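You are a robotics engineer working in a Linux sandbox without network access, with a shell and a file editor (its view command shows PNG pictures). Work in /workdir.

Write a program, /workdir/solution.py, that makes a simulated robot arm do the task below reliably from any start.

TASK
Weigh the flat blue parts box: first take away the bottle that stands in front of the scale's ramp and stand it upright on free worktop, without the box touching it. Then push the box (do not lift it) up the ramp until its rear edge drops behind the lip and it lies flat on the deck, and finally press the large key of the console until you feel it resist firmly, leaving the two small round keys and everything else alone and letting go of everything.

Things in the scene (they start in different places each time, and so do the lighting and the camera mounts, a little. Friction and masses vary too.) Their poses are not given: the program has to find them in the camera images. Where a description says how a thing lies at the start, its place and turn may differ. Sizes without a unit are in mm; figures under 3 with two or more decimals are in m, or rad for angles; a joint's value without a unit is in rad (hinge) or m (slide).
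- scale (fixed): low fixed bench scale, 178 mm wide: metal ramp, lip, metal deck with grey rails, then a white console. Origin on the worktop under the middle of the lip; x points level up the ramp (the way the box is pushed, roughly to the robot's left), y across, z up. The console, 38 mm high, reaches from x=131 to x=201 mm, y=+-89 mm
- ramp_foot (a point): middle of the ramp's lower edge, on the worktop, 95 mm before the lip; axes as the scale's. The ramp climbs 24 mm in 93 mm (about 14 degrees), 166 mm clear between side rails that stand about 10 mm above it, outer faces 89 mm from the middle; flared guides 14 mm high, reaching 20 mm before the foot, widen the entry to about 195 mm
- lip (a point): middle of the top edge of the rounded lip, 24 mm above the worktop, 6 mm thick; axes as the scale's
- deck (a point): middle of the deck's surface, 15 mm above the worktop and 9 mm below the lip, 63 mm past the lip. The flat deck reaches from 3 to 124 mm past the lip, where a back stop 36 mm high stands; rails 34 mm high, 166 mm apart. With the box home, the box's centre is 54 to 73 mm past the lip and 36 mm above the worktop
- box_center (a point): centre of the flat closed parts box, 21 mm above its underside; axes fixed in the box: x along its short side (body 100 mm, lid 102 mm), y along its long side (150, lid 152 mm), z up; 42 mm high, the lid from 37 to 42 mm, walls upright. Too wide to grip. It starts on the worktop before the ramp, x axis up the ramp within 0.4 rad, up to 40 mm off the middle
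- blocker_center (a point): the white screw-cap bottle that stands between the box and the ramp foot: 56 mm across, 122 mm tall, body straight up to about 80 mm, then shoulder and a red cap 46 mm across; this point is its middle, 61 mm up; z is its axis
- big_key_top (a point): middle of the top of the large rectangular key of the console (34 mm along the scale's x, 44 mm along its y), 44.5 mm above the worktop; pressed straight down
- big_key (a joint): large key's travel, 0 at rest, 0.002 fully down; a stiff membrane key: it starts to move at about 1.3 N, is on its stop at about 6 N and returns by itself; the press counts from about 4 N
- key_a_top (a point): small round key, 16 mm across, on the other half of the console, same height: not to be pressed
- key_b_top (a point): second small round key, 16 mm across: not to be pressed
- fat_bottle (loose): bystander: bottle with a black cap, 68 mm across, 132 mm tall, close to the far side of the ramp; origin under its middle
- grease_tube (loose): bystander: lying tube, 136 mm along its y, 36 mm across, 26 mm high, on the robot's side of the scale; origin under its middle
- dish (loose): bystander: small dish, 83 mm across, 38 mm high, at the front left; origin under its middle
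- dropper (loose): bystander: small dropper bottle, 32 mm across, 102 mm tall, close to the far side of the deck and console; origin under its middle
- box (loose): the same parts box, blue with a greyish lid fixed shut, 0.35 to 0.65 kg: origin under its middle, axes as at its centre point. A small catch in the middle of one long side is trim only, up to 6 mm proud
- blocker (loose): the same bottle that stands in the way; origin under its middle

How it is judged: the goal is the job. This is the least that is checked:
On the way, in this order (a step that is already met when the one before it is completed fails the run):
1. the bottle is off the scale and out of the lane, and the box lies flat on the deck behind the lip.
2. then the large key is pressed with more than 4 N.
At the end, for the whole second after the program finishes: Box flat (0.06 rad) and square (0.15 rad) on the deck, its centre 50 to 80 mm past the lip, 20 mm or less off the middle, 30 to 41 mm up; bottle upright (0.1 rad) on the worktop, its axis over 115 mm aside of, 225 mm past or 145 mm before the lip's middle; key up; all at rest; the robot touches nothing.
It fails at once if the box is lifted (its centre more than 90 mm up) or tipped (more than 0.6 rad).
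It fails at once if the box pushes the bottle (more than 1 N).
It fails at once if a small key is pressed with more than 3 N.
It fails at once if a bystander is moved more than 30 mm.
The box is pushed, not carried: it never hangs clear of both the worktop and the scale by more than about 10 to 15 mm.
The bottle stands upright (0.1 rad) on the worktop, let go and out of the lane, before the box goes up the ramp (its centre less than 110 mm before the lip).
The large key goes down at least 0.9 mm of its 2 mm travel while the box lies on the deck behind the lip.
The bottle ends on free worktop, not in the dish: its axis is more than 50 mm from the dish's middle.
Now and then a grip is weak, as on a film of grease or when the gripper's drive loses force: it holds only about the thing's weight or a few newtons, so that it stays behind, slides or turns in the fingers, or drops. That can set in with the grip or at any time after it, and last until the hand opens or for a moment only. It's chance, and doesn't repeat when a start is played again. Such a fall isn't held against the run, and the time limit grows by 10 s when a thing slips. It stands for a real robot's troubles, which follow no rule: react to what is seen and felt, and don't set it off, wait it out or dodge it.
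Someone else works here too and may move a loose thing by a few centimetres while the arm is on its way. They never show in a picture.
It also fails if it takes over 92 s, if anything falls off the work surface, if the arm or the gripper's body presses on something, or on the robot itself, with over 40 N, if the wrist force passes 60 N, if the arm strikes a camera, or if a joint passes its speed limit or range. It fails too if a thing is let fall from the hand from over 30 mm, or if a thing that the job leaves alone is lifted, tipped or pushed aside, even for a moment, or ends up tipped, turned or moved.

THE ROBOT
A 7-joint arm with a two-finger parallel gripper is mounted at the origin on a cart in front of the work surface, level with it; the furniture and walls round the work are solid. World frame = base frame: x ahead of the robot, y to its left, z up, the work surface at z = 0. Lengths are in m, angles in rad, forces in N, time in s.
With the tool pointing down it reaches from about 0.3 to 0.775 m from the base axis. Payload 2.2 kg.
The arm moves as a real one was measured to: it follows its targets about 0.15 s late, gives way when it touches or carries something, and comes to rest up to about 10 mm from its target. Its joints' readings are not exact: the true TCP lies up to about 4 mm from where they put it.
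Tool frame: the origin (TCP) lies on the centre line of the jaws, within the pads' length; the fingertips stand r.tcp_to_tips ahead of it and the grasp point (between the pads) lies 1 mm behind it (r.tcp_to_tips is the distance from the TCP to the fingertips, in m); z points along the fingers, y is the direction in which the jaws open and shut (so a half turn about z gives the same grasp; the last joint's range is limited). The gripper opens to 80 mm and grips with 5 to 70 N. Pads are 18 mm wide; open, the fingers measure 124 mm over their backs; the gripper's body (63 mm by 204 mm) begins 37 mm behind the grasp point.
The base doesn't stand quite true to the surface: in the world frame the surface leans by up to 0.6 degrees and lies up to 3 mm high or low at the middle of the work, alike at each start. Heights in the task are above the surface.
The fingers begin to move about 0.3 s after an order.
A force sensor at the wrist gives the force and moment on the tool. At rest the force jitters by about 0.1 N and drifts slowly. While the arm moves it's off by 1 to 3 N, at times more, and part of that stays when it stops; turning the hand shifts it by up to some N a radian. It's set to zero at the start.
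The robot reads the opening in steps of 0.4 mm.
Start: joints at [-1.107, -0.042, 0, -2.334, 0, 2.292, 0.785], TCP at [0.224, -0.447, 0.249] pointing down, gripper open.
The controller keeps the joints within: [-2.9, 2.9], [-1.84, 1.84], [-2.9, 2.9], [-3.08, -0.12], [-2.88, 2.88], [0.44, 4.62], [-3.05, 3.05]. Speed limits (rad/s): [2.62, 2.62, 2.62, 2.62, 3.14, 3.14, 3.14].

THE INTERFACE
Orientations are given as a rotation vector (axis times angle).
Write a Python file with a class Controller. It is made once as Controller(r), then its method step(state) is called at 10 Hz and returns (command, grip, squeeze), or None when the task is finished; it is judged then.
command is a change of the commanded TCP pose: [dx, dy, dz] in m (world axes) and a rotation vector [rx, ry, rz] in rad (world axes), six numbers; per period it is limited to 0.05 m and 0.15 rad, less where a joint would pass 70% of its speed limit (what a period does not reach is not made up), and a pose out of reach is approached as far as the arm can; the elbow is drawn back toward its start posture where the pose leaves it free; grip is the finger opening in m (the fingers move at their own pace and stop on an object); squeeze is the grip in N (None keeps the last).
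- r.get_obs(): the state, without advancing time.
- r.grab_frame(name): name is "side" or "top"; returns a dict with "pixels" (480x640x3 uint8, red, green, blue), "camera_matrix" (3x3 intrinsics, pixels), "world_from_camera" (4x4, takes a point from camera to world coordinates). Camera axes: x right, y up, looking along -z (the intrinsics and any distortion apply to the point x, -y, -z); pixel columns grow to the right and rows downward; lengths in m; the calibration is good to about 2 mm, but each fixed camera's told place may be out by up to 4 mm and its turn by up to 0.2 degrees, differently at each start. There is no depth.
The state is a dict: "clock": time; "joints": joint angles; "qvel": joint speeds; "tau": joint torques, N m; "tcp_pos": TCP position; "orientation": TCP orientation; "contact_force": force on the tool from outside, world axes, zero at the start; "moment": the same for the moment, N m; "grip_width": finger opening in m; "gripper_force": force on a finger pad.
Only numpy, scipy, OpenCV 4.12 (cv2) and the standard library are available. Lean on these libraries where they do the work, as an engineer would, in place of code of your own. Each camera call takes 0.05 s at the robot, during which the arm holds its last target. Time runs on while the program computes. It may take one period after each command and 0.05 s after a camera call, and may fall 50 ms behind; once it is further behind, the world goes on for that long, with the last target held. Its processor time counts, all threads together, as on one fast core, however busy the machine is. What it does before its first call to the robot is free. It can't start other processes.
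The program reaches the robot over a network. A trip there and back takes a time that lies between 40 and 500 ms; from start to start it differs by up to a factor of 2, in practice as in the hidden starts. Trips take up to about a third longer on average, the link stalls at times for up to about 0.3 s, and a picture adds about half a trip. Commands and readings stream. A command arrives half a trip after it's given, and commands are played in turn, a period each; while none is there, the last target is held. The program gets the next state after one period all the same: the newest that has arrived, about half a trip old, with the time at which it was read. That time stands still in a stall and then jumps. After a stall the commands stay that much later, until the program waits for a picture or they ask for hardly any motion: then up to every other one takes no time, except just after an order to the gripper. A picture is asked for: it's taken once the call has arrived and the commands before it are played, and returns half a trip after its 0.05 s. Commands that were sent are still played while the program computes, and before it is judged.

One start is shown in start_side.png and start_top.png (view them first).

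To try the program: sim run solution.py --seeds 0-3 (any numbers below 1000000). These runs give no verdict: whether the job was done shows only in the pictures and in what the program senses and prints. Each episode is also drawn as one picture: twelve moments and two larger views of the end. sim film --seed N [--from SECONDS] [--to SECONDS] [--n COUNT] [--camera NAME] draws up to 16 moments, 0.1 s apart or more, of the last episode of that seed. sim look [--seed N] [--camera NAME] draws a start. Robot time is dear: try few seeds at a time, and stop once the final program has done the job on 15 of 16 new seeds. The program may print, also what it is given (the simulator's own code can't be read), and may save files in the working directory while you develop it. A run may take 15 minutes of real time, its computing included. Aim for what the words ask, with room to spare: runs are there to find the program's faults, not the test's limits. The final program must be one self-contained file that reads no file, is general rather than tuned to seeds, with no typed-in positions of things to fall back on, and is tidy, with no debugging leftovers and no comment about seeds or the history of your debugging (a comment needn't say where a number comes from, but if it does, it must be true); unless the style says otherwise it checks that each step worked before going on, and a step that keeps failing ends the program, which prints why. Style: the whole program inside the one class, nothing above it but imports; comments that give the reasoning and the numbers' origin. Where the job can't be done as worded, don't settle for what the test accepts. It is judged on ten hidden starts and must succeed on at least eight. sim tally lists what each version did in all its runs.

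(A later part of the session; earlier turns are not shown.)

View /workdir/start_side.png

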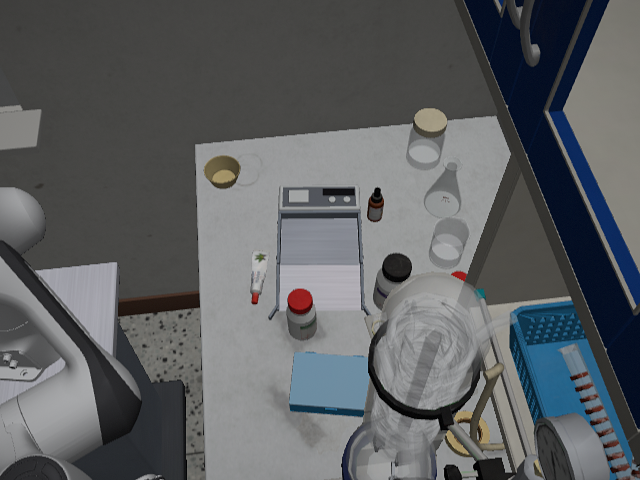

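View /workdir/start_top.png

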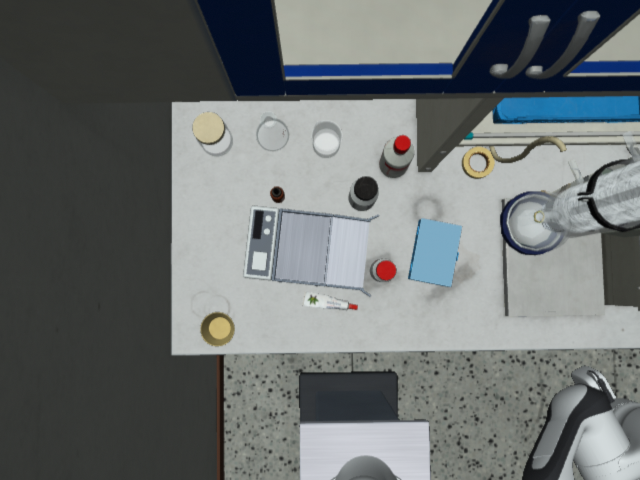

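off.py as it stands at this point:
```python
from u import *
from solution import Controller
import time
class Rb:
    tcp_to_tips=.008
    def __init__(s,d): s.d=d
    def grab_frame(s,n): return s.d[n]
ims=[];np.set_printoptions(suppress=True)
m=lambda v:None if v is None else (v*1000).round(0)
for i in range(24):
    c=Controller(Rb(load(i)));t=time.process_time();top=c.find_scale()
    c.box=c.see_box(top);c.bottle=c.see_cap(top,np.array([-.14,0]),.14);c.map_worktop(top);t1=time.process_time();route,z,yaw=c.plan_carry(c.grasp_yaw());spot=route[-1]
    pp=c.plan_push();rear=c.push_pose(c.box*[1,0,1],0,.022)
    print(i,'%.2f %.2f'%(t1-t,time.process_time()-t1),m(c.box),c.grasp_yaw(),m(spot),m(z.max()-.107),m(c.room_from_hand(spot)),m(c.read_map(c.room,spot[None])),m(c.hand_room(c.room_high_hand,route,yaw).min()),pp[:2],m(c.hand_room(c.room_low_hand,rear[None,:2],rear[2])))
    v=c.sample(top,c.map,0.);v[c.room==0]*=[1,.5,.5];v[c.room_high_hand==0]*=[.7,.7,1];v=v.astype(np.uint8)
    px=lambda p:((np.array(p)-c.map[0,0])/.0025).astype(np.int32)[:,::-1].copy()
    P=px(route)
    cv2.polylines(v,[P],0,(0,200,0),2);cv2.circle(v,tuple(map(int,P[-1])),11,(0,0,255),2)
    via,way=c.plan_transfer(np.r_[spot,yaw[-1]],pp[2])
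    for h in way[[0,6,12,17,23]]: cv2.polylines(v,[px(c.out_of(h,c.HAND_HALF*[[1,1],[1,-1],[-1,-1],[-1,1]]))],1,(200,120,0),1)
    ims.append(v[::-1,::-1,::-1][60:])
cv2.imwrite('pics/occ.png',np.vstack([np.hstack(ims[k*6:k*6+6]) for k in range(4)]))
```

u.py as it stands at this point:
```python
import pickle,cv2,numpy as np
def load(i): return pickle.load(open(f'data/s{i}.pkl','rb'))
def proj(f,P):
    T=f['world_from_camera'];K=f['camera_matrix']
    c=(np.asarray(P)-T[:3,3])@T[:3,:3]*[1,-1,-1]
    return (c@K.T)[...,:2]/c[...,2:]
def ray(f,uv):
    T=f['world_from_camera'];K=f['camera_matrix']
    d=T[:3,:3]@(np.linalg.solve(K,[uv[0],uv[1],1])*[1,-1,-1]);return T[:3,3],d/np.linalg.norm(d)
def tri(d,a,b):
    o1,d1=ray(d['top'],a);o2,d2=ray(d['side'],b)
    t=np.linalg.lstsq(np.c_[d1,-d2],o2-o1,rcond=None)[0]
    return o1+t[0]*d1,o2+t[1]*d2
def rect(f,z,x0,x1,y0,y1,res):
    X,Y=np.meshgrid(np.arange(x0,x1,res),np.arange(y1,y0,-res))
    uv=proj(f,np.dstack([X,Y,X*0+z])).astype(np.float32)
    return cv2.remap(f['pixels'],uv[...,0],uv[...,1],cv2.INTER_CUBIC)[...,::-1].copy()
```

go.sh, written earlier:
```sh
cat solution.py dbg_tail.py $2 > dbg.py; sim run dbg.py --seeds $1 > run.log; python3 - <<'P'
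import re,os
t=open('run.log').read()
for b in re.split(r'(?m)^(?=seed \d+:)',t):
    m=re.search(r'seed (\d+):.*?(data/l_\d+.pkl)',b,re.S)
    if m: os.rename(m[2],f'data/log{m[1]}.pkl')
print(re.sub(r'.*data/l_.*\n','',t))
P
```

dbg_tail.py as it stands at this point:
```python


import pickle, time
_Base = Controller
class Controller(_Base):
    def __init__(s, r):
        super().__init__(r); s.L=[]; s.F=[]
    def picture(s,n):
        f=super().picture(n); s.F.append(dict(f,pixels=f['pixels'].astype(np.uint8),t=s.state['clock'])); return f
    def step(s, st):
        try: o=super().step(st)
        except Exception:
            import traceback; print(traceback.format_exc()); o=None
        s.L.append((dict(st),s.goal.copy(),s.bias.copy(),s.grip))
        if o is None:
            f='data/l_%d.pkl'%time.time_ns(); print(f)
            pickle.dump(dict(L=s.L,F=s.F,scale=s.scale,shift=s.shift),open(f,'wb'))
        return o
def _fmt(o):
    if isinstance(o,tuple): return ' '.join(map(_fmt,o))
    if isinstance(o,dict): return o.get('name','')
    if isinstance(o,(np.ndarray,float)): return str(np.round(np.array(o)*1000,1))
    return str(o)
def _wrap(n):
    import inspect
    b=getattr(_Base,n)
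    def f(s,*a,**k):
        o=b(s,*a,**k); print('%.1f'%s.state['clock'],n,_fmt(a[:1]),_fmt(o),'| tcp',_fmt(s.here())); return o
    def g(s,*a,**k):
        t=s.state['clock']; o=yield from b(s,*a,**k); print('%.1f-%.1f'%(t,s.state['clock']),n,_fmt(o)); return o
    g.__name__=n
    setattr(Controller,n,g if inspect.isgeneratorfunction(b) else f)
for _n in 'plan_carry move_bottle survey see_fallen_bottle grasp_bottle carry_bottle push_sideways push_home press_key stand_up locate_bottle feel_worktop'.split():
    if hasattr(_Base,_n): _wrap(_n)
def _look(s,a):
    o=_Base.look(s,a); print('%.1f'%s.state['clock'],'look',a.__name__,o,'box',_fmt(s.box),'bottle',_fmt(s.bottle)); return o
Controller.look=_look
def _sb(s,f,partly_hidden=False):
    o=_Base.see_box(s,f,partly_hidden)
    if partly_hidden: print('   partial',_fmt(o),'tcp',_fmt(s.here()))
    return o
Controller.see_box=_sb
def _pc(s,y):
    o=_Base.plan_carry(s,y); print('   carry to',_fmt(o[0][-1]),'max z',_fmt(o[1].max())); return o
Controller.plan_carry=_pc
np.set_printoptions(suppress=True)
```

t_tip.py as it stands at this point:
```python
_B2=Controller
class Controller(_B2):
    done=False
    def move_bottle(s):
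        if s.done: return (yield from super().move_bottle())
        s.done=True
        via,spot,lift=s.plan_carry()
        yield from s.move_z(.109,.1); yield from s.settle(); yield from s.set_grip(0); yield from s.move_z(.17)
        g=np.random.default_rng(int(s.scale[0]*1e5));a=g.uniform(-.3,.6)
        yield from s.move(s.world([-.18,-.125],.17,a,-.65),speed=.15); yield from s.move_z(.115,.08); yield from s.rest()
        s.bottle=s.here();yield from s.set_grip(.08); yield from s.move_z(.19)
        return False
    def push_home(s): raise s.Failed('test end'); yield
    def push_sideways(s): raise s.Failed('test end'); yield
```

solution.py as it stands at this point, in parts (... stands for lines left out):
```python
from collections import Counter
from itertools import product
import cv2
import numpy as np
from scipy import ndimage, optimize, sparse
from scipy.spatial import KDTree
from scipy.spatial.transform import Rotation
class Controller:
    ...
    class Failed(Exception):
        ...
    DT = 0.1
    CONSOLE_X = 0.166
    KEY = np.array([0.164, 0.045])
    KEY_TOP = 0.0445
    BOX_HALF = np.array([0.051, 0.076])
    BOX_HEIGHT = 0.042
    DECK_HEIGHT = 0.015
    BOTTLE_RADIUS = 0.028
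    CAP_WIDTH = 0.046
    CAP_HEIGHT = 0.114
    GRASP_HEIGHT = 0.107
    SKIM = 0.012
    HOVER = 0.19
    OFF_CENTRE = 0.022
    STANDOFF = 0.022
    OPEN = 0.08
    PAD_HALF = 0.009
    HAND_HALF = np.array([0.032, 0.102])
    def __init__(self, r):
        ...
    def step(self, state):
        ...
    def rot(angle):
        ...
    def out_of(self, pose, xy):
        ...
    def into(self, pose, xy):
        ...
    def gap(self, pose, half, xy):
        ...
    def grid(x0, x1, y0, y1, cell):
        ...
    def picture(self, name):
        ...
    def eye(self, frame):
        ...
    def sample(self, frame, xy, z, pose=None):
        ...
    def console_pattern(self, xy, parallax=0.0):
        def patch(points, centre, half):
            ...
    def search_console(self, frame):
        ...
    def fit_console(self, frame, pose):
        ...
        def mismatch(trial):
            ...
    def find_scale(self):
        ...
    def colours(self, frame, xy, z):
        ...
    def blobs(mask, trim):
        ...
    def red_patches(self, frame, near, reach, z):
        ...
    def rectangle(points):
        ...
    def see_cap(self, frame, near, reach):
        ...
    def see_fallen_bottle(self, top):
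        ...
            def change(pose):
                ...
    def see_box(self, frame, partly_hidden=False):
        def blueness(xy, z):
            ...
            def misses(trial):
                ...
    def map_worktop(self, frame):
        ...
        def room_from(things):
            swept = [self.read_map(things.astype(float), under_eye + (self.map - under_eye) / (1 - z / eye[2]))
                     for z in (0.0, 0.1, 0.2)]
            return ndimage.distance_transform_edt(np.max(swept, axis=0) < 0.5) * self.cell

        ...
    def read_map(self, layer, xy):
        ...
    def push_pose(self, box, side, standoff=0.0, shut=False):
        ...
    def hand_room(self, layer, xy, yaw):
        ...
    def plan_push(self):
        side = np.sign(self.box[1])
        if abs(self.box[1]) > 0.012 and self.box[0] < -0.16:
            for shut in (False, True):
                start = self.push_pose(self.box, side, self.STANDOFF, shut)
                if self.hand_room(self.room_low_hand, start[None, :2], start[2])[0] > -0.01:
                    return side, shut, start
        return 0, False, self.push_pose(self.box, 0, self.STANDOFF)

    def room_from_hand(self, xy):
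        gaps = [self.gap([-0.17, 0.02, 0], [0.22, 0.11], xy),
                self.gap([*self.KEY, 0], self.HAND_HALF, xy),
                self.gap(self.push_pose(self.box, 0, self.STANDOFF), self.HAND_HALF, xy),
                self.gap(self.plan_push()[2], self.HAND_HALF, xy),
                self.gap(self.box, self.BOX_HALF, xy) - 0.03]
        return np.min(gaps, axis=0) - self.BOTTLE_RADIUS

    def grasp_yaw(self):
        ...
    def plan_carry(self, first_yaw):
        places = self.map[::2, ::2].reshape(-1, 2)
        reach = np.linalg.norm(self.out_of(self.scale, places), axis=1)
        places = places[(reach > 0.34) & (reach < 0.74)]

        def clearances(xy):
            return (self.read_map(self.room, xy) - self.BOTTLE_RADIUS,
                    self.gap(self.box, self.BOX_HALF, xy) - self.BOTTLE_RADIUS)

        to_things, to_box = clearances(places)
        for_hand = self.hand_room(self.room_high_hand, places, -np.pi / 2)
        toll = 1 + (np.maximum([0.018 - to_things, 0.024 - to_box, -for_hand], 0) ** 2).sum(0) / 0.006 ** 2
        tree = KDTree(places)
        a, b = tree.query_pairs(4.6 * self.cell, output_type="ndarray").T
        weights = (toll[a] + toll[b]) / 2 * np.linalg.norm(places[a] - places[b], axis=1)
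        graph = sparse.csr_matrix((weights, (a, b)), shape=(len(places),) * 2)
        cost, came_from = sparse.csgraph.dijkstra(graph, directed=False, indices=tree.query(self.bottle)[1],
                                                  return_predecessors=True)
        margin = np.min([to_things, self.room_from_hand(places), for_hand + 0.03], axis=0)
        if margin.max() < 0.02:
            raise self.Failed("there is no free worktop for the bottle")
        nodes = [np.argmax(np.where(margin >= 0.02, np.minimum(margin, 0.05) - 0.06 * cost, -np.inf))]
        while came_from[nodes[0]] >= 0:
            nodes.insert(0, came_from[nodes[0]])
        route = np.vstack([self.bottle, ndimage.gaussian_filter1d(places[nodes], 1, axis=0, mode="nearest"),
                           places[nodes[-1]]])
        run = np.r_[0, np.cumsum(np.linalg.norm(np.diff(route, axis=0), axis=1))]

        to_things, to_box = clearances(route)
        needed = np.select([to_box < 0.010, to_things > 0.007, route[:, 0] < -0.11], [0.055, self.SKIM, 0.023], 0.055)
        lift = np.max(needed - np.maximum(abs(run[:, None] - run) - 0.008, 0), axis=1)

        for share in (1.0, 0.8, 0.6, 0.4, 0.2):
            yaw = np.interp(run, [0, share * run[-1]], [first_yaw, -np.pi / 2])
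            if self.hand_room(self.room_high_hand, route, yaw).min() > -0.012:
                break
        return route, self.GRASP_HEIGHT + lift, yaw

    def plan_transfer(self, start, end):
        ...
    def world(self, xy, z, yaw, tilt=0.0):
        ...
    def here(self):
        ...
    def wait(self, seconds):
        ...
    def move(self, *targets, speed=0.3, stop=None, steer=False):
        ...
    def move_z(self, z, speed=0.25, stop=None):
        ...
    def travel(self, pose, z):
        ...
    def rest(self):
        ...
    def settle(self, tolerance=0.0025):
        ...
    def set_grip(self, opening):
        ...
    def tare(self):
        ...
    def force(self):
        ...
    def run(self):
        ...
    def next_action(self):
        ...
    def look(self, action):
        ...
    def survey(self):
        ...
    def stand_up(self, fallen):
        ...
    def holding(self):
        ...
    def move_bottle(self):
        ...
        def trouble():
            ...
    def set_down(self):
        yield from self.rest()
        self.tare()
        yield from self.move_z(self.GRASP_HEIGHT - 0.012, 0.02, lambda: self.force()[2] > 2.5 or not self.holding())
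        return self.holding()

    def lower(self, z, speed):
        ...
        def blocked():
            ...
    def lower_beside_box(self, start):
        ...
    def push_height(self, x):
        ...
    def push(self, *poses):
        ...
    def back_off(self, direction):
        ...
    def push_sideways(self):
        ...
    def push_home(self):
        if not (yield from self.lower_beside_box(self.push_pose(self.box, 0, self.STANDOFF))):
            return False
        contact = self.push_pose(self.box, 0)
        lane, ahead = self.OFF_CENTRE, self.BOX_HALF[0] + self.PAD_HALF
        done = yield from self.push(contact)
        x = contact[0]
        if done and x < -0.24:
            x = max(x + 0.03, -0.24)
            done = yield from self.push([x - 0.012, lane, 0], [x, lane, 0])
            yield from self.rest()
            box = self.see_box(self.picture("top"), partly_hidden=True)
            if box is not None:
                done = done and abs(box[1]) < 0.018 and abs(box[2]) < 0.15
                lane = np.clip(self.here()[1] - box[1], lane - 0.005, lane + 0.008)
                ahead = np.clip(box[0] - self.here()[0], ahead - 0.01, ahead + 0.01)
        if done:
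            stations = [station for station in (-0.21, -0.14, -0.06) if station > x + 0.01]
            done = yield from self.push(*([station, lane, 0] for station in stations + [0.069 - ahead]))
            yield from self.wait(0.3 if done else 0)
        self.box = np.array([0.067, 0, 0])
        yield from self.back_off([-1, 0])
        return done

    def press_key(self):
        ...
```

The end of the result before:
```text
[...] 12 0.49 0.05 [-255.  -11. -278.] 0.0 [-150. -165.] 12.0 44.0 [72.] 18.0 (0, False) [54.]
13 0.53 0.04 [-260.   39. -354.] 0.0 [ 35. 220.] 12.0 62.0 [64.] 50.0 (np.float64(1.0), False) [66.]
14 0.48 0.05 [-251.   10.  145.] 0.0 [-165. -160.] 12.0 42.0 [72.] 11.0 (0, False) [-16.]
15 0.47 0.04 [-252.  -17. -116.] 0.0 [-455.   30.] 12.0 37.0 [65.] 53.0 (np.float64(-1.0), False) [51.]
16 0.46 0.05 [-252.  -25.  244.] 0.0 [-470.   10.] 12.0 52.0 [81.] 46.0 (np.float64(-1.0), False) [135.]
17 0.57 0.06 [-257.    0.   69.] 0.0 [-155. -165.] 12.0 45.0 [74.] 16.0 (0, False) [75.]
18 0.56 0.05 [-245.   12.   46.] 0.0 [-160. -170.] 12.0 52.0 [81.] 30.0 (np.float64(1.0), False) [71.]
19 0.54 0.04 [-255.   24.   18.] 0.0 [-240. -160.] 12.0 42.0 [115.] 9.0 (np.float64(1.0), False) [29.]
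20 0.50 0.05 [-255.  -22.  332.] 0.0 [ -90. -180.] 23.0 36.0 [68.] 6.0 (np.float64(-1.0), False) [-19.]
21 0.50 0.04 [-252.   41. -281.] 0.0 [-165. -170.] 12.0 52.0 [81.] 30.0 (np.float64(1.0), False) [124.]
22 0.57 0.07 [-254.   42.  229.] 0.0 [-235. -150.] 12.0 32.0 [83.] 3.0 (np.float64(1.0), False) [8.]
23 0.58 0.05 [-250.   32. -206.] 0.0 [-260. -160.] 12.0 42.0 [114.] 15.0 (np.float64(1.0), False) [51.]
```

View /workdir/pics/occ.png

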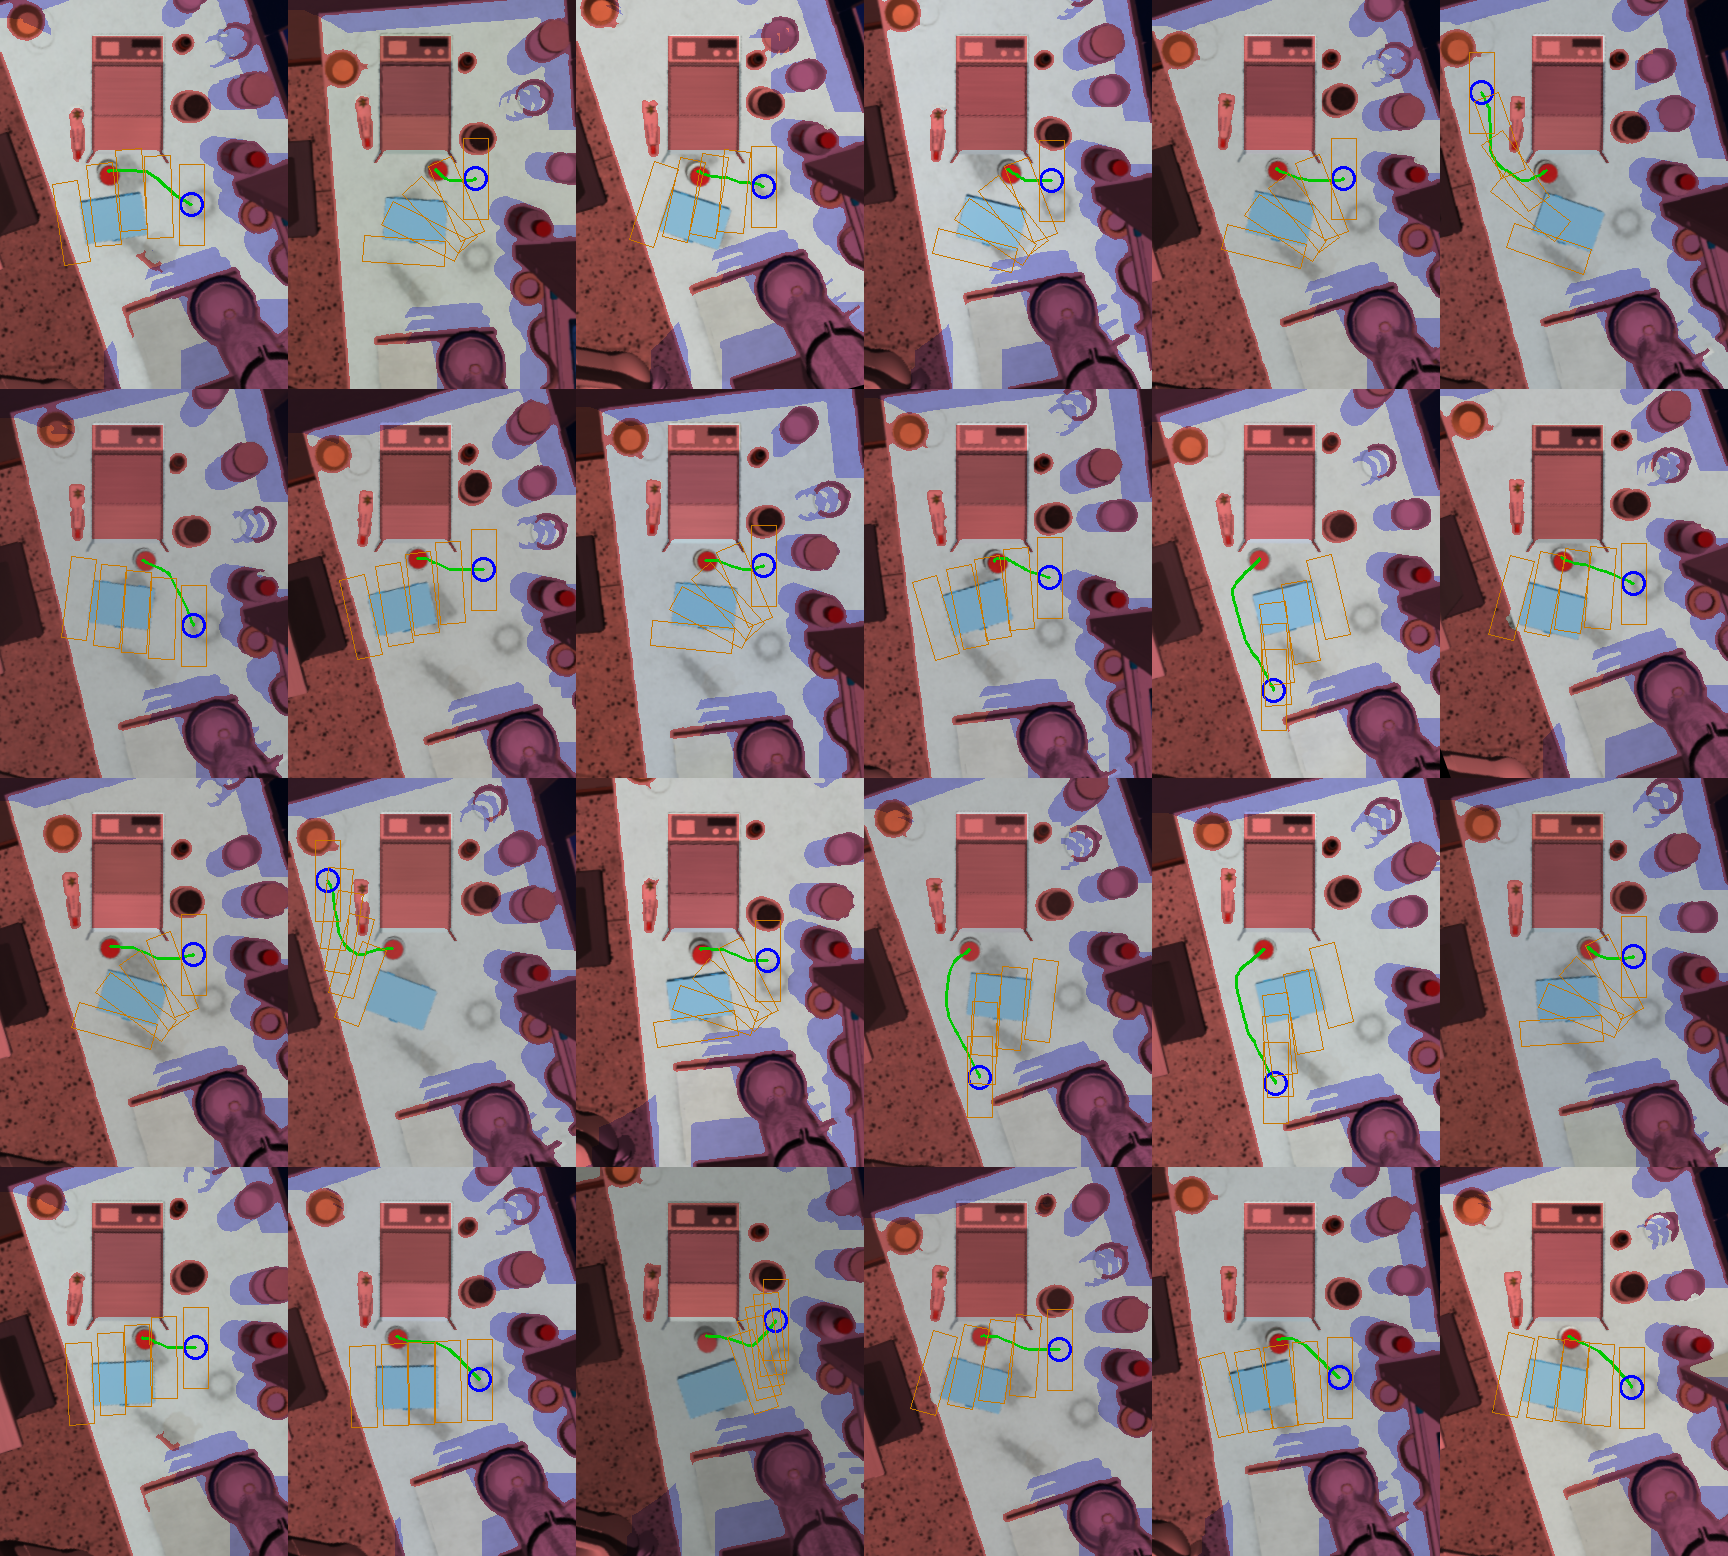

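```bash
cd /workdir; sed -i "s/for _n in 'plan_carry /for _n in '/" dbg_tail.py; python3 - <<'E'
s=open('solution.py').read()
def rep(a,b):
    global s
    assert a in s,a
    s=s.replace(a,b)
rep("self.gap([-0.17, 0.02, 0], [0.22, 0.11], xy)","self.gap([-0.45, 0.02, 0], [0.5, 0.11], xy)")
rep('''        margin = np.min([to_things, self.room_from_hand(places), for_hand + 0.03], axis=0)
        if margin.max() < 0.02:''','''        margin = np.min([to_things, self.room_from_hand(places),
                         self.hand_room(self.room_low_hand, places, -np.pi / 2) + 0.03], axis=0)
        if margin.max() < 0.014:''')
rep("np.where(margin >= 0.02,","np.where(margin >= min(0.025, margin.max()),")
rep("(0.0, 0.1, 0.2)]","np.linspace(0, 0.2, 5)]")
rep('''        yield from self.move_z(self.GRASP_HEIGHT - 0.012, 0.02, lambda: self.force()[2] > 2.5 or not self.holding())
''','''        yield from self.move_z(self.GRASP_HEIGHT - 0.010, 0.02, lambda: self.force()[2] > 2.5 or not self.holding())
''')
open('solution.py','w').write(s)
E
python3 off.py
```

View /workdir/pics/occ.png

```text
0 0.67 0.06 [-249.   36.  153.] 0.0 [-220. -160.] 12.0 42.0 [112.] 9.0 (np.float64(1.0), False) [-16.]
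1 0.64 0.06 [-255.    2.  -69.] 0.0 [-350. -155.] 12.0 35.0 [88.] 5.0 (0, False) [100.]
2 0.45 0.05 [-252.   23. -317.] 0.0 [-175. -150.] 12.0 32.0 [77.] 5.0 (np.float64(1.0), False) [-32.]
3 0.59 0.06 [-260.    2. -241.] 0.0 [-220. -170.] 12.0 29.0 [84.] -2.0 (0, False) [-28.]
4 0.54 0.07 [-250.   -0. -238.] 0.0 [-155. -160.] 12.0 39.0 [70.] 12.0 (0, False) [48.]
5 0.76 0.08 [-259.    1. -327.] 0.0 [ 60. 215.] 12.0 58.0 [76.] 69.0 (0, False) [25.]
6 0.67 0.08 [-246.   16. -125.] 0.0 [-300. -165.] 12.0 47.0 [114.] 8.0 (np.float64(1.0), False) [93.]
7 0.74 0.05 [-255.   33.  218.] 0.0 [-160. -170.] 12.0 52.0 [81.] 36.0 (np.float64(1.0), False) [132.]
8 0.63 0.06 [-248.   -0.  -97.] 0.0 [-345. -155.] 12.0 35.0 [98.] -3.0 (0, False) [111.]
9 0.60 0.08 [-250.   37.  287.] 0.0 [-185. -145.] 12.0 27.0 [75.] -3.0 (np.float64(1.0), False) [77.]
10 0.68 0.06 [-253.  -18.  229.] 0.0 [-680. -150.] 23.0 32.0 [88.] 4.0 (np.float64(-1.0), False) [86.]
11 0.67 0.06 [-258.   37. -264.] 0.0 [-195. -165.] 12.0 47.0 [102.] 13.0 (np.float64(1.0), False) [3.]
12 0.72 0.07 [-255.  -11. -278.] 0.0 [-175. -175.] 12.0 35.0 [83.] 8.0 (0, False) [54.]
13 0.77 0.07 [-260.   39. -354.] 0.0 [ 35. 220.] 12.0 62.0 [64.] 50.0 (np.float64(1.0), False) [66.]
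14 0.78 0.06 [-251.   10.  145.] 0.0 [-215. -160.] 12.0 40.0 [101.] 7.0 (0, False) [-16.]
15 0.69 0.07 [-252.  -17. -116.] 0.0 [ 65. 215.] 12.0 58.0 [60.] 4.0 (np.float64(-1.0), False) [51.]
16 0.67 0.07 [-252.  -25.  244.] 0.0 [-165. -205.] 55.0 29.0 [89.] 1.0 (np.float64(-1.0), False) [135.]
17 0.69 0.06 [-257.    0.   69.] 0.0 [-170. -170.] 12.0 45.0 [83.] 11.0 (0, False) [75.]
18 0.70 0.07 [-245.   12.   46.] 0.0 [-160. -170.] 12.0 52.0 [81.] 30.0 (np.float64(1.0), False) [71.]
19 0.70 0.08 [-255.   24.   18.] 0.0 [-240. -160.] 12.0 42.0 [115.] 9.0 (np.float64(1.0), False) [29.]
20 0.69 0.06 [-255.  -22.  332.] 0.0 [-135. -185.] 23.0 26.0 [78.] 1.0 (np.float64(-1.0), False) [-19.]
21 0.71 0.06 [-252.   41. -281.] 0.0 [-220. -170.] 12.0 52.0 [105.] 31.0 (np.float64(1.0), False) [124.]
22 0.70 0.07 [-254.   42.  229.] 0.0 [-235. -150.] 12.0 32.0 [83.] 3.0 (np.float64(1.0), False) [8.]
23 0.72 0.08 [-250.   32. -206.] 0.0 [-260. -160.] 12.0 42.0 [114.] 15.0 (np.float64(1.0), False) [51.]
```

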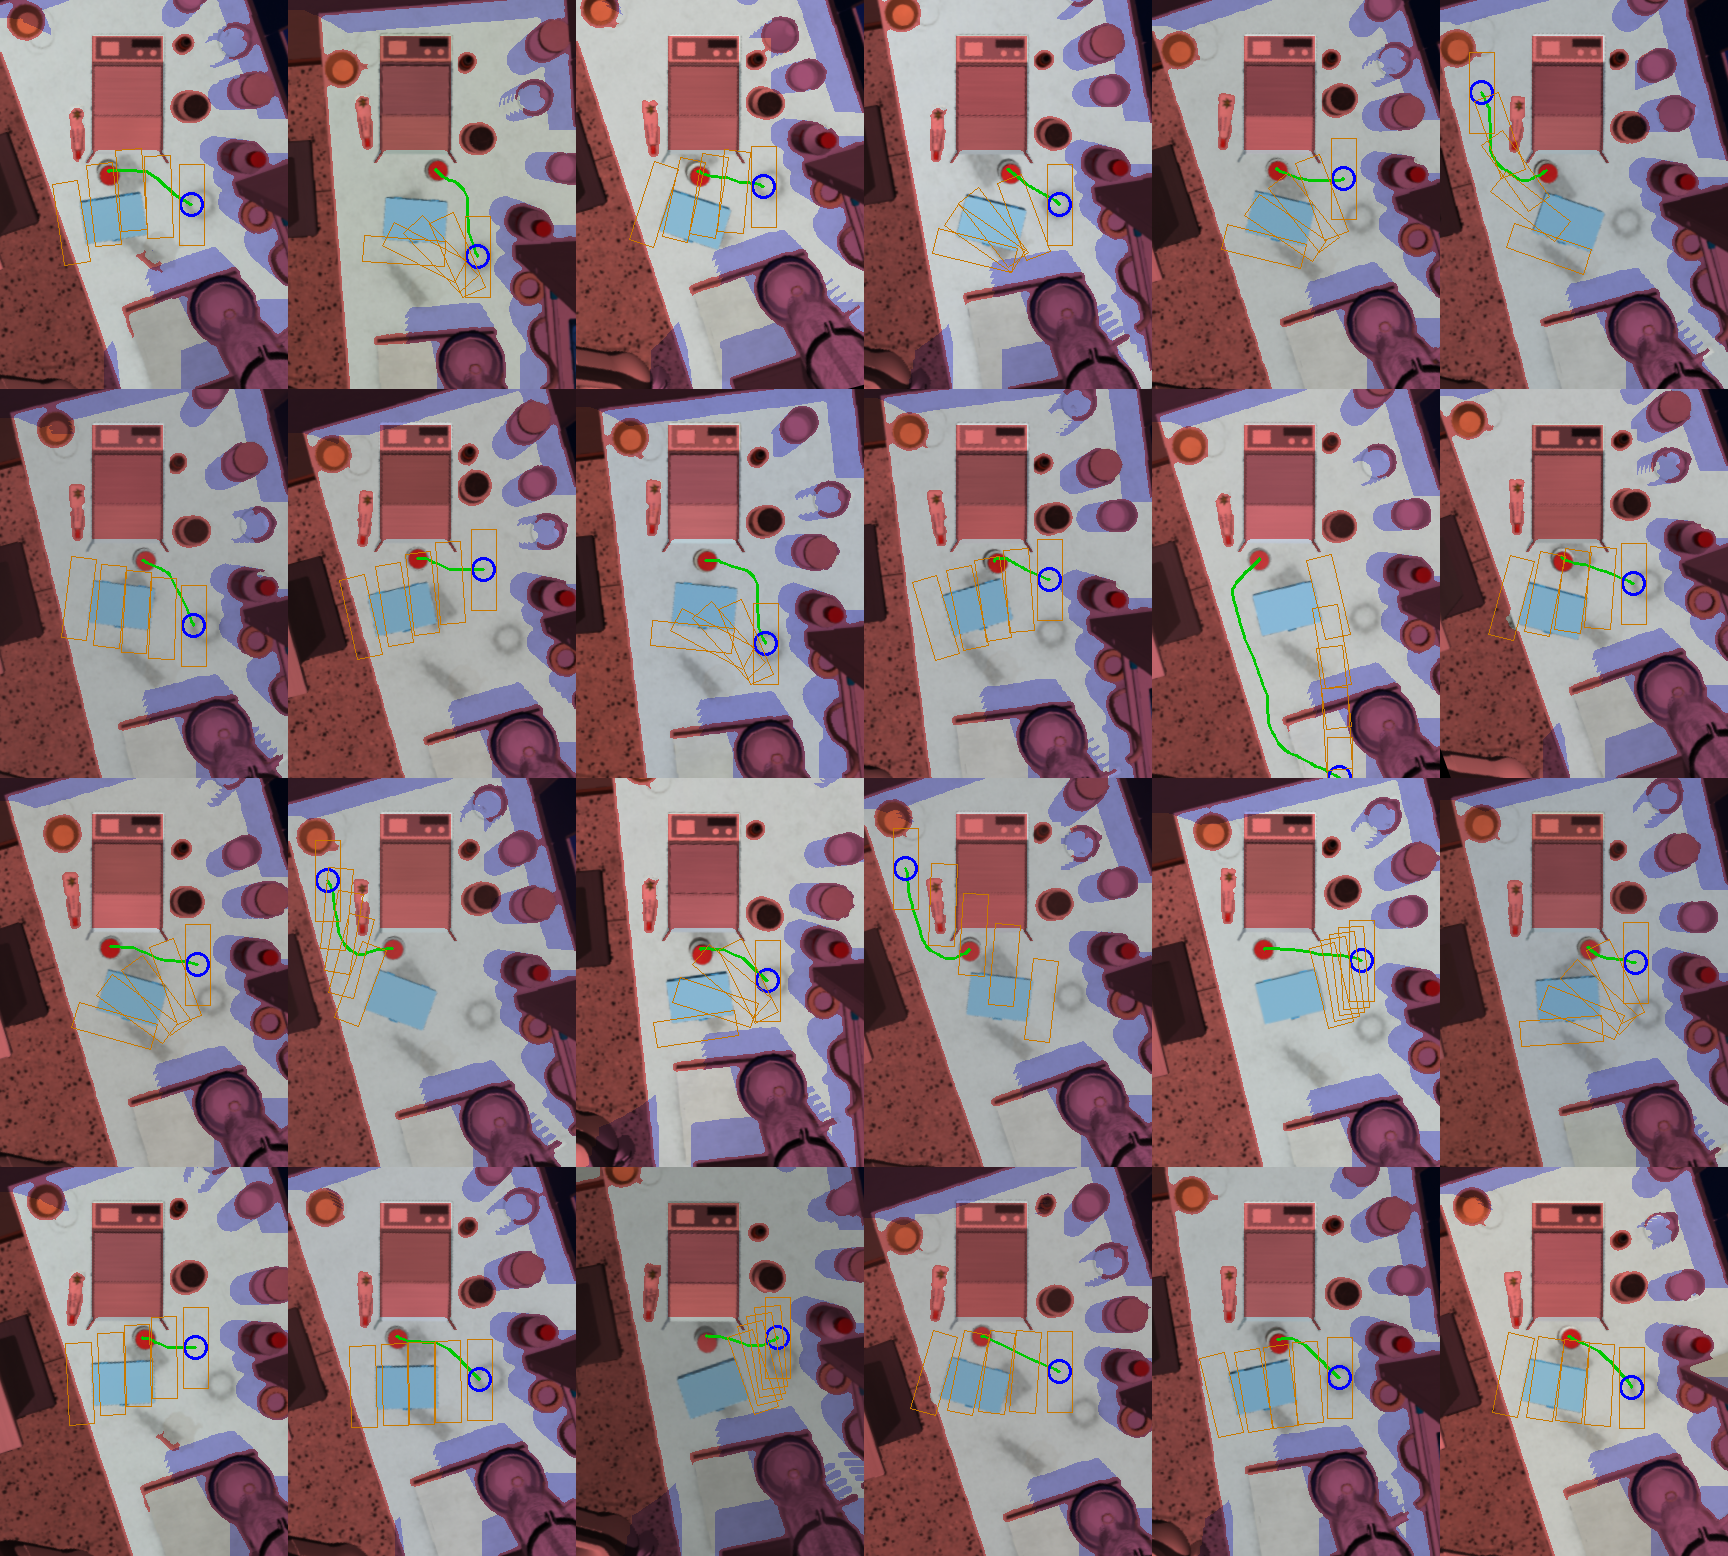

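```bash
cd /workdir; sed -i 's/places = places\[(reach > 0.34) & (reach < 0.74)\]/places = places[(reach > 0.34) \& (reach < 0.74) \& (places[:, 0] > -0.44)]/' solution.py; cat > stress.py <<'E'
from u import *
from solution import Controller
class Rb:
    tcp_to_tips=.008
    def __init__(s,d): s.d=d
    def grab_frame(s,n): return s.d[n]
for i in range(24):
    c=Controller(Rb(load(i)));top=c.find_scale()
    c.box=c.see_box(top);c.bottle=c.see_cap(top,np.array([-.14,0]),.14);c.map_worktop(top);o=''
    for y in(-.06,-.04,-.02,.04):
      for a in(-.35,.35):
        c.box[1:]=y,a
        try:
            r,z,yaw=c.plan_carry(0.);p=c.plan_push();o+=' %4.0f,%4.0f m%2.0f z%2.0f h%3.0f %2d%s|'%(*r[-1]*1e3,c.room_from_hand(r[-1])*1e3,z.max()*1e3-107,min(99,c.hand_room(c.room_high_hand,r,yaw).min()*1e3),p[0],'s' if p[1] else ' ')
        except c.Failed: o+=' NONE'+' '*22+'|'
    print('%2d'%i,o)
E
python3 stress.py
```

```text
 0    75, 200 m46 z12 h 19 -1s|   75, 200 m46 z12 h 19 -1 |   75, 200 m46 z12 h 19  0 |   75, 200 m46 z12 h 19 -1 |   75, 200 m46 z12 h 19  0 |   75, 200 m46 z12 h 19 -1 | -220,-160 m42 z12 h  9  1 | -220,-160 m42 z12 h  9  1 |
 1  -375,-175 m18 z55 h-12  0 | -380,-180 m16 z12 h-14  0 | -360,-170 m24 z55 h-12  0 | -375,-175 m17 z12 h-12 -1 | -360,-180 m19 z12 h-11 -1 | -365,-175 m23 z12 h -8 -1 | -210,-150 m32 z12 h -3  1 | -210,-150 m32 z12 h -3  1 |
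 2    90, 205 m44 z12 h 53  0 |   90, 205 m44 z12 h 53  0 |   90, 205 m44 z12 h 53  0 |   90, 205 m44 z12 h 53  0 |   90, 205 m44 z12 h 53  0 |   90, 205 m44 z12 h 53  0 | -175,-150 m32 z12 h  5  1 | -175,-150 m32 z12 h  5  1 |
 3    80, 180 m30 z55 h 37  0 |   80, 180 m30 z55 h 37 -1 |   80, 180 m30 z55 h 37 -1s|   80, 180 m30 z55 h 37 -1 |   80, 180 m30 z55 h 37  0 |   80, 180 m30 z55 h 37 -1 | -215,-155 m37 z12 h  7  1 | -215,-155 m37 z12 h  7  1 |
 4  -115,-165 m37 z12 h  8 -1 |   70, 205 m50 z55 h 41 -1 | -120,-165 m35 z12 h  6 -1 |   70, 205 m50 z55 h 41 -1 | -125,-165 m37 z12 h  6 -1 | -105,-175 m28 z55 h -2 -1 | -250,-165 m47 z12 h 17  1 | -250,-165 m47 z12 h 17  1 |
 5    60, 215 m58 z12 h 69  0 |   60, 215 m58 z12 h 69  0 |   60, 215 m58 z12 h 69  0 |   60, 215 m58 z12 h 69 -1 |   60, 215 m58 z12 h 69 -1 |   60, 215 m58 z12 h 69 -1 | -270,-145 m27 z12 h -2  1 |   60, 215 m58 z12 h 69  1 |
 6    70, 195 m40 z12 h -1 -1 |   70, 195 m40 z12 h -1 -1 |   70, 195 m40 z12 h -1 -1 |   70, 195 m40 z12 h -1 -1 | -315,-200 m26 z12 h-10 -1 |   70, 195 m40 z12 h -1 -1 | -300,-165 m47 z12 h 17  1 | -300,-165 m47 z12 h 17  1 |
 7  -115,-190 m46 z12 h 16 -1 | -100,-210 m27 z12 h -6 -1 | -120,-185 m47 z12 h 20 -1 | -100,-200 m37 z55 h  7 -1 | -125,-185 m49 z12 h 20 -1 | -110,-190 m43 z23 h 16 -1 | -160,-170 m52 z12 h 36  1 | -160,-170 m52 z12 h 36  1 |
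 8  -360,-185 m23 z12 h -9  0 |   75, 185 m32 z12 h 13  0 |   75, 185 m32 z12 h 13 -1 | -365,-185 m20 z12 h-10 -1 | -360,-180 m22 z12 h -5 -1 | -360,-180 m28 z12 h -5 -1 | -220,-150 m32 z12 h  3  1 | -220,-150 m32 z12 h  3  1 |
 9    80, 190 m39 z55 h 39  0 |   80, 190 m39 z12 h 39  0 |   80, 190 m39 z12 h 39  0 |   80, 190 m39 z12 h 39 -1 |   80, 190 m39 z12 h 39 -1 |   80, 190 m39 z12 h 39 -1 | -320,-150 m32 z12 h -0  1 | -185,-145 m27 z55 h -3  1 |
10    55, 195 m37 z55 h 36 -1 |   55, 195 m37 z55 h 36 -1 |   55, 195 m37 z55 h 36 -1 |   55, 195 m37 z55 h 36 -1 | -290,-215 m29 z12 h -2 -1 |   55, 195 m37 z55 h 36 -1 | -270,-170 m52 z12 h 21  1 | -270,-170 m52 z12 h 21  1 |
11  -150,-165 m28 z12 h  1  0 |  100, 200 m34 z55 h 66 -1 | -150,-155 m32 z12 h 11  0 |  100, 200 m34 z55 h 66 -1 | -155,-155 m35 z12 h 11  0 |  100, 200 m34 z55 h 66 -1 | -195,-165 m47 z12 h 13  1 | -195,-165 m47 z12 h 13  1 |
12  -145,-195 m19 z12 h-12 -1 |   70, 205 m50 z55 h 38 -1 | -150,-190 m20 z12 h -7 -1 | -140,-195 m18 z55 h-12 -1 | -275,-215 m23 z12 h -4 -1 | -160,-190 m25 z55 h -6 -1 | -260,-170 m52 z12 h 21  1 | -260,-170 m52 z12 h 21  1 |
13    35, 220 m62 z12 h 50  0 |   35, 220 m62 z12 h 50 -1 |   35, 220 m62 z12 h 50 -1 |   35, 220 m62 z12 h 50 -1 |   35, 220 m62 z12 h 50 -1 |   35, 220 m62 z12 h 50 -1 |   35, 220 m62 z12 h 50  1 |   35, 220 m62 z12 h 50  1 |
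14   100,-185 m79 z55 h-11  0 |  100,-185 m79 z55 h -5 -1 |  100,-185 m79 z55 h-11 -1s|  100,-185 m79 z55 h-11 -1 |  100,-185 m79 z55 h-11 -1s|  100,-185 m79 z55 h-11 -1 | -215,-155 m37 z12 h  7  1 | -215,-155 m37 z12 h  7  1 |
15    65, 215 m58 z12 h  4 -1 |   65, 215 m58 z12 h  4 -1 |   65, 215 m58 z12 h  4 -1 |   65, 215 m58 z12 h  4 -1 |   65, 215 m58 z12 h  4 -1 |   65, 215 m58 z12 h  4 -1 | -250,-160 m42 z12 h 13  1 | -250,-160 m42 z12 h 13  1 |
16  -135,-200 m28 z12 h -2 -1 | -115,-210 m21 z12 h -9 -1 | -140,-195 m28 z12 h  3 -1 | -130,-200 m25 z12 h -2 -1 | -140,-195 m35 z12 h  3 -1 | -145,-195 m34 z55 h  3 -1 | -170,-170 m52 z12 h 34  1 | -170,-170 m52 z12 h 34  1 |
17    75, 185 m32 z55 h 24 -1 |   75, 185 m32 z55 h 24 -1 |   75, 185 m32 z55 h 24 -1 |   75, 185 m32 z55 h 24 -1 | -150,-185 m27 z12 h -4 -1 |   75, 185 m32 z55 h 24 -1 | -175,-165 m47 z12 h 16  1 | -175,-165 m47 z12 h 16  1 |
18  -125,-200 m30 z12 h  1 -1 |   75, 180 m28 z55 h  0 -1 | -130,-195 m31 z12 h  5 -1 | -115,-200 m28 z55 h  1 -1 | -130,-195 m38 z12 h  5 -1 | -135,-195 m35 z55 h  5 -1 | -160,-170 m52 z12 h 30  1 | -160,-170 m52 z12 h 30  1 |
19    65, 200 m44 z12 h 13 -1s|   65, 200 m44 z12 h 13 -1 |   65, 200 m44 z12 h 13 -1s|   65, 200 m44 z12 h 13 -1 |   65, 200 m44 z12 h 13 -1s|   65, 200 m44 z12 h 13 -1 | -240,-160 m42 z12 h  9  1 | -240,-160 m42 z12 h  9  1 |
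20  -140,-165 m35 z12 h 20  0 | -135,-185 m27 z55 h  1  0 | -145,-175 m42 z12 h 11  0 | -145,-180 m35 z55 h  5  0 | -150,-170 m46 z12 h 16  0 | -135,-185 m29 z23 h  1 -1 | -185,-170 m52 z12 h 18  1 | -185,-170 m52 z12 h 18  1 |
21  -335,-235 m26 z12 h -3 -1 |   20, 195 m37 z55 h 20 -1 | -330,-225 m34 z12 h  2 -1 | -340,-235 m21 z12 h -7 -1 | -325,-210 m36 z12 h  8 -1 | -335,-230 m28 z12 h -2 -1 | -220,-170 m52 z12 h 31  1 | -220,-170 m52 z12 h 31  1 |
22    85, 185 m32 z12 h 72  0 |   85, 185 m32 z12 h 72  0 |   85, 185 m32 z12 h 71  0 |   85, 185 m32 z12 h 72 -1 |   85, 185 m32 z12 h 72 -1s|   85, 185 m32 z12 h 72 -1 | -235,-150 m32 z12 h  3  1 | -235,-150 m32 z12 h  3  1 |
23    70, 205 m50 z12 h  5 -1 |   70, 205 m50 z12 h  5 -1 |   70, 205 m50 z12 h  5 -1 |   70, 205 m50 z12 h  5 -1 |   70, 205 m50 z12 h  5 -1 |   70, 205 m50 z12 h  5 -1 | -260,-160 m42 z12 h 15  1 | -260,-160 m42 z12 h 15  1 |
```

```bash
cd /workdir; python3 - <<'E'
s=open('solution.py').read()
def rep(a,b):
    global s
    assert a in s,a
    s=s.replace(a,b)
rep("start[2])[0] > -0.01:","start[2])[0] > -0.02:")
rep("x = max(x + 0.03, -0.24)","x = max(x + 0.03, -0.233)")
rep("[x - 0.012, lane, 0]","[x - 0.008, lane, 0]")
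open('solution.py','w').write(s)
E
cat > t_steer.py <<'E'
_B2=Controller
class Controller(_B2):
    done=False
    def plan_push(s):
        return (0,False,s.push_pose(s.box,0,s.STANDOFF)) if s.done else super().plan_push()
    def push_sideways(s):
        side,shut,start=s.plan_push(); yield from s.lower_beside_box(start)
        aim=s.box.copy();aim[1]=-.04
        yield from s.push(s.push_pose(s.box,side),s.push_pose(aim,side)); yield from s.wait(.3); yield from s.back_off([0,side]); s.box=aim; s.done=True
        return True
E
sed -i 's/\[-.18,-.125\],.17,a/[-.17,-.135],.17,a/; s/uniform(-.3,.6)/uniform(.3,.7)/' t_tip.py
bash go.sh 14-17 t_drop.py| grep -v 'printed\|drawn'; bash go.sh 19 t_tip.py| grep -v 'printed';bash go.sh 21 t_tip.py| grep -v 'printed'; bash go.sh 13 t_steer.py| grep -v 'printed'; bash go.sh 7 t_steer.py| grep -v 'printed'
```

```text
seed 14: ran (30.92 s, 0.4 s of it while the program computed)
  peaks (forces smoothed over 0.04 s; joint_speed as a share of its limit): {'wrist_N': 7.92, 'joint_speed': 0.52}
    3.2 look move_bottle True box [-249.6   10.6  150.5] bottle [-136.5    7.7]
       carry to [-215. -160.] max z 119.0
    3.2-11.7 move_bottle False
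    move_bottle did not work; looking again
    11.7-14.2 survey None
    16.4 look move_bottle True box [-249.6   10.7  150.1] bottle [-140.1  -49.8]
       carry to [-215. -160.] max z 119.0
    16.4-26.5 move_bottle True
    29.2 look push_home True box [-251.4   10.9  149.1] bottle [-218.3 -152.4]
    Stopped: test end
seed 15: ran (92.67 s, 0.82 s of it while the program computed)
  peaks (forces smoothed over 0.04 s; joint_speed as a share of its limit): {'wrist_N': 5.22, 'joint_speed': 0.53}
    3.1 look move_bottle True box [-252.   -17.2 -113.7] bottle [-137.2   55.9]
       carry to [ 65. 215.] max z 119.0
    3.1-12.9 move_bottle False
    move_bottle did not work; looking again
    15.1 see_fallen_bottle top [ -92.9  227.7 1045.3] | tcp [-358.2  110. ]
    the bottle has fallen over; standing it up
    15.1-28.5 stand_up None
    30.8 see_fallen_bottle top [-129.3  230.5 1450.2] | tcp [-361.  103.]
    the bottle has fallen over; standing it up
    30.8-44.9 stand_up None
    46.9 see_fallen_bottle top [-122.8  192.5 1314.7] | tcp [-354.7   99.4]
    the bottle has fallen over; standing it up
    46.9-60.2 stand_up None
    62.5 see_fallen_bottle top [-197.8  152.2 1959.6] | tcp [146.3 158.6]
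    the bottle has fallen over; standing it up
    62.5-75.6 stand_up None
    77.9 see_fallen_bottle top [-146.2  108.6 2126.3] | tcp [145.6 159.3]
    the bottle has fallen over; standing it up
    77.9-91.3 stand_up None
    Stopped: the box or the upright bottle is no longer to be seen
seed 16: ran (30.32 s, 0.39 s of it while the program computed)
  peaks (forces smoothed over 0.04 s; joint_speed as a share of its limit): {'wrist_N': 11.94, 'joint_speed': 0.3}
    3.1 look move_bottle True box [-251.8  -24.9  244.3] bottle [-137.9   38.6]
       carry to [-165. -205.] max z 162.0
    3.1-12.1 move_bottle False
    move_bottle did not work; looking again
    12.1-14.2 survey None
    15.7 look move_bottle True box [-251.3  -25.1  243.2] bottle [-138.6  -25.5]
       carry to [-145. -200.] max z 130.0
    15.7-27.1 move_bottle True
    28.8 look push_sideways True box [-251.2  -25.1  242. ] bottle [-146.7 -203.7]
    Stopped: test end
seed 17: ran (18.27 s, 0.38 s of it while the program computed)
  peaks (forces smoothed over 0.04 s; joint_speed as a share of its limit): {'wrist_N': 8.49, 'joint_speed': 0.4}
    3.1 look move_bottle True box [-256.2   -0.4   75.7] bottle [-132.2  -48.2]
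       carry to [-170. -170.] max z 119.0
    3.1-12.3 move_bottle False
    move_bottle did not work; looking again
    12.3-14.6 survey None
    16.6 look push_home True box [-257.    1.   68.] bottle [-162.7 -131.7]
    Stopped: test end
4 run

seed 19: ran (4.88 s, 0.42 s of it while the program computed)
  peaks (forces smoothed over 0.04 s; joint_speed as a share of its limit): {'wrist_N': 2.77, 'joint_speed': 0.22}
    3.2 look move_bottle True box [-254.6   24.6   16.9] bottle [-133.7   48. ]
    Traceback (most recent call last):
      File "/workdir/dbg.py", line 692, in step
        try: o=super().step(st)
               ~~~~~~~~~~~~^^^^
      File "/workdir/dbg.py", line 56, in step
        next(self.job)
        ~~~~^^^^^^^^^^
      File "/workdir/dbg.py", line 489, in run
        if not (yield from action()):
                ^^^^^^^^^^^^^^^^^^^
      File "/workdir/dbg.py", line 734, in move_bottle
        via,spot,lift=s.plan_carry()
                      ~~~~~~~~~~~~^^
    TypeError: _pc() missing 1 required positional argument: 'y'
    
seed 19 drawn, picture: /workdir/pics/film_51_19.png
1 run

seed 21: ran (4.87 s, 0.31 s of it while the program computed)
  peaks (forces smoothed over 0.04 s; joint_speed as a share of its limit): {'wrist_N': 1.55, 'joint_speed': 0.21}
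    3.1 look move_bottle True box [-252.    41.5 -280.1] bottle [-132.7   23.6]
    Traceback (most recent call last):
      File "/workdir/dbg.py", line 692, in step
        try: o=super().step(st)
               ~~~~~~~~~~~~^^^^
      File "/workdir/dbg.py", line 56, in step
        next(self.job)
        ~~~~^^^^^^^^^^
      File "/workdir/dbg.py", line 489, in run
        if not (yield from action()):
                ^^^^^^^^^^^^^^^^^^^
      File "/workdir/dbg.py", line 734, in move_bottle
        via,spot,lift=s.plan_carry()
                      ~~~~~~~~~~~~^^
    TypeError: _pc() missing 1 required positional argument: 'y'
    
seed 21 drawn, picture: /workdir/pics/film_52_21.png
1 run

seed 13: ran (69.81 s, 0.75 s of it while the program computed)
  peaks (forces smoothed over 0.04 s; joint_speed as a share of its limit): {'wrist_N': 33.21, 'joint_speed': 0.43}
    3.4 look move_bottle True box [-259.6   38.9 -352.2] bottle [-135.7   57.2]
       carry to [ 35. 220.] max z 119.0
    3.4-16.2 move_bottle True
    18.5 look push_sideways True box [-259.6   38.9 -354.7] bottle [ 29.1 220.2]
    26.8 look push_home True box [-261.8  -37.2 -381.5] bottle [ 29.1 220.2]
       partial [-169.   -25.8 -317.3] tcp [-236.2   19. ]
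    26.8-32.7 push_home False
    push_home did not work; looking again
    32.7-35.2 survey None
    37.2 look push_home True box [-168.4  -25.5 -320.3] bottle [ 29.1 220.2]
    37.2-41.1 push_home False
    push_home did not work; looking again
    41.1-43.6 survey None
    45.6 look push_home True box [-154.   -16.7 -341.9] bottle [ 29.2 220.2]
    45.6-49.2 push_home False
    push_home did not work; looking again
    49.2-51.7 survey None
    53.5 look push_home True box [-145.   -17.4 -339.1] bottle [ 29.2 220.2]
    53.5-57.4 push_home False
    push_home did not work; looking again
    57.4-59.9 survey None
    61.8 look push_home True box [-151.5  -11.6 -366.6] bottle [ 29.2 220.3]
    61.8-65.6 push_home False
    push_home did not work; looking again
    65.6-68.1 survey None
    Stopped: push_home keeps failing
seed 13 drawn, picture: /workdir/pics/film_53_13.png
1 run

seed 7: ran (48.03 s, 0.39 s of it while the program computed)
  peaks (forces smoothed over 0.04 s; joint_speed as a share of its limit): {'wrist_N': 10.89, 'joint_speed': 0.43}
    3.2 look move_bottle True box [-256.5   34.2  220.5] bottle [-133.3   -3.4]
       carry to [-160. -170.] max z 119.0
    3.2-14.4 move_bottle True
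    16.9 look push_sideways True box [-255.3   32.9  216.6] bottle [-165.4 -172.2]
    25.4 look push_home True box [-256.1  -37.5  203. ] bottle [-165.5 -172.1]
       partial [-174.    -1.4   21.5] tcp [-234.8   22.1]
    25.4-38.3 push_home True
    40.5 look press_key True box [64.4 -0.8  9.7] bottle [-165.5 -172.1]
    40.5-46.6 press_key True
seed 7 drawn, picture: /workdir/pics/film_54_7.png
1 run
```

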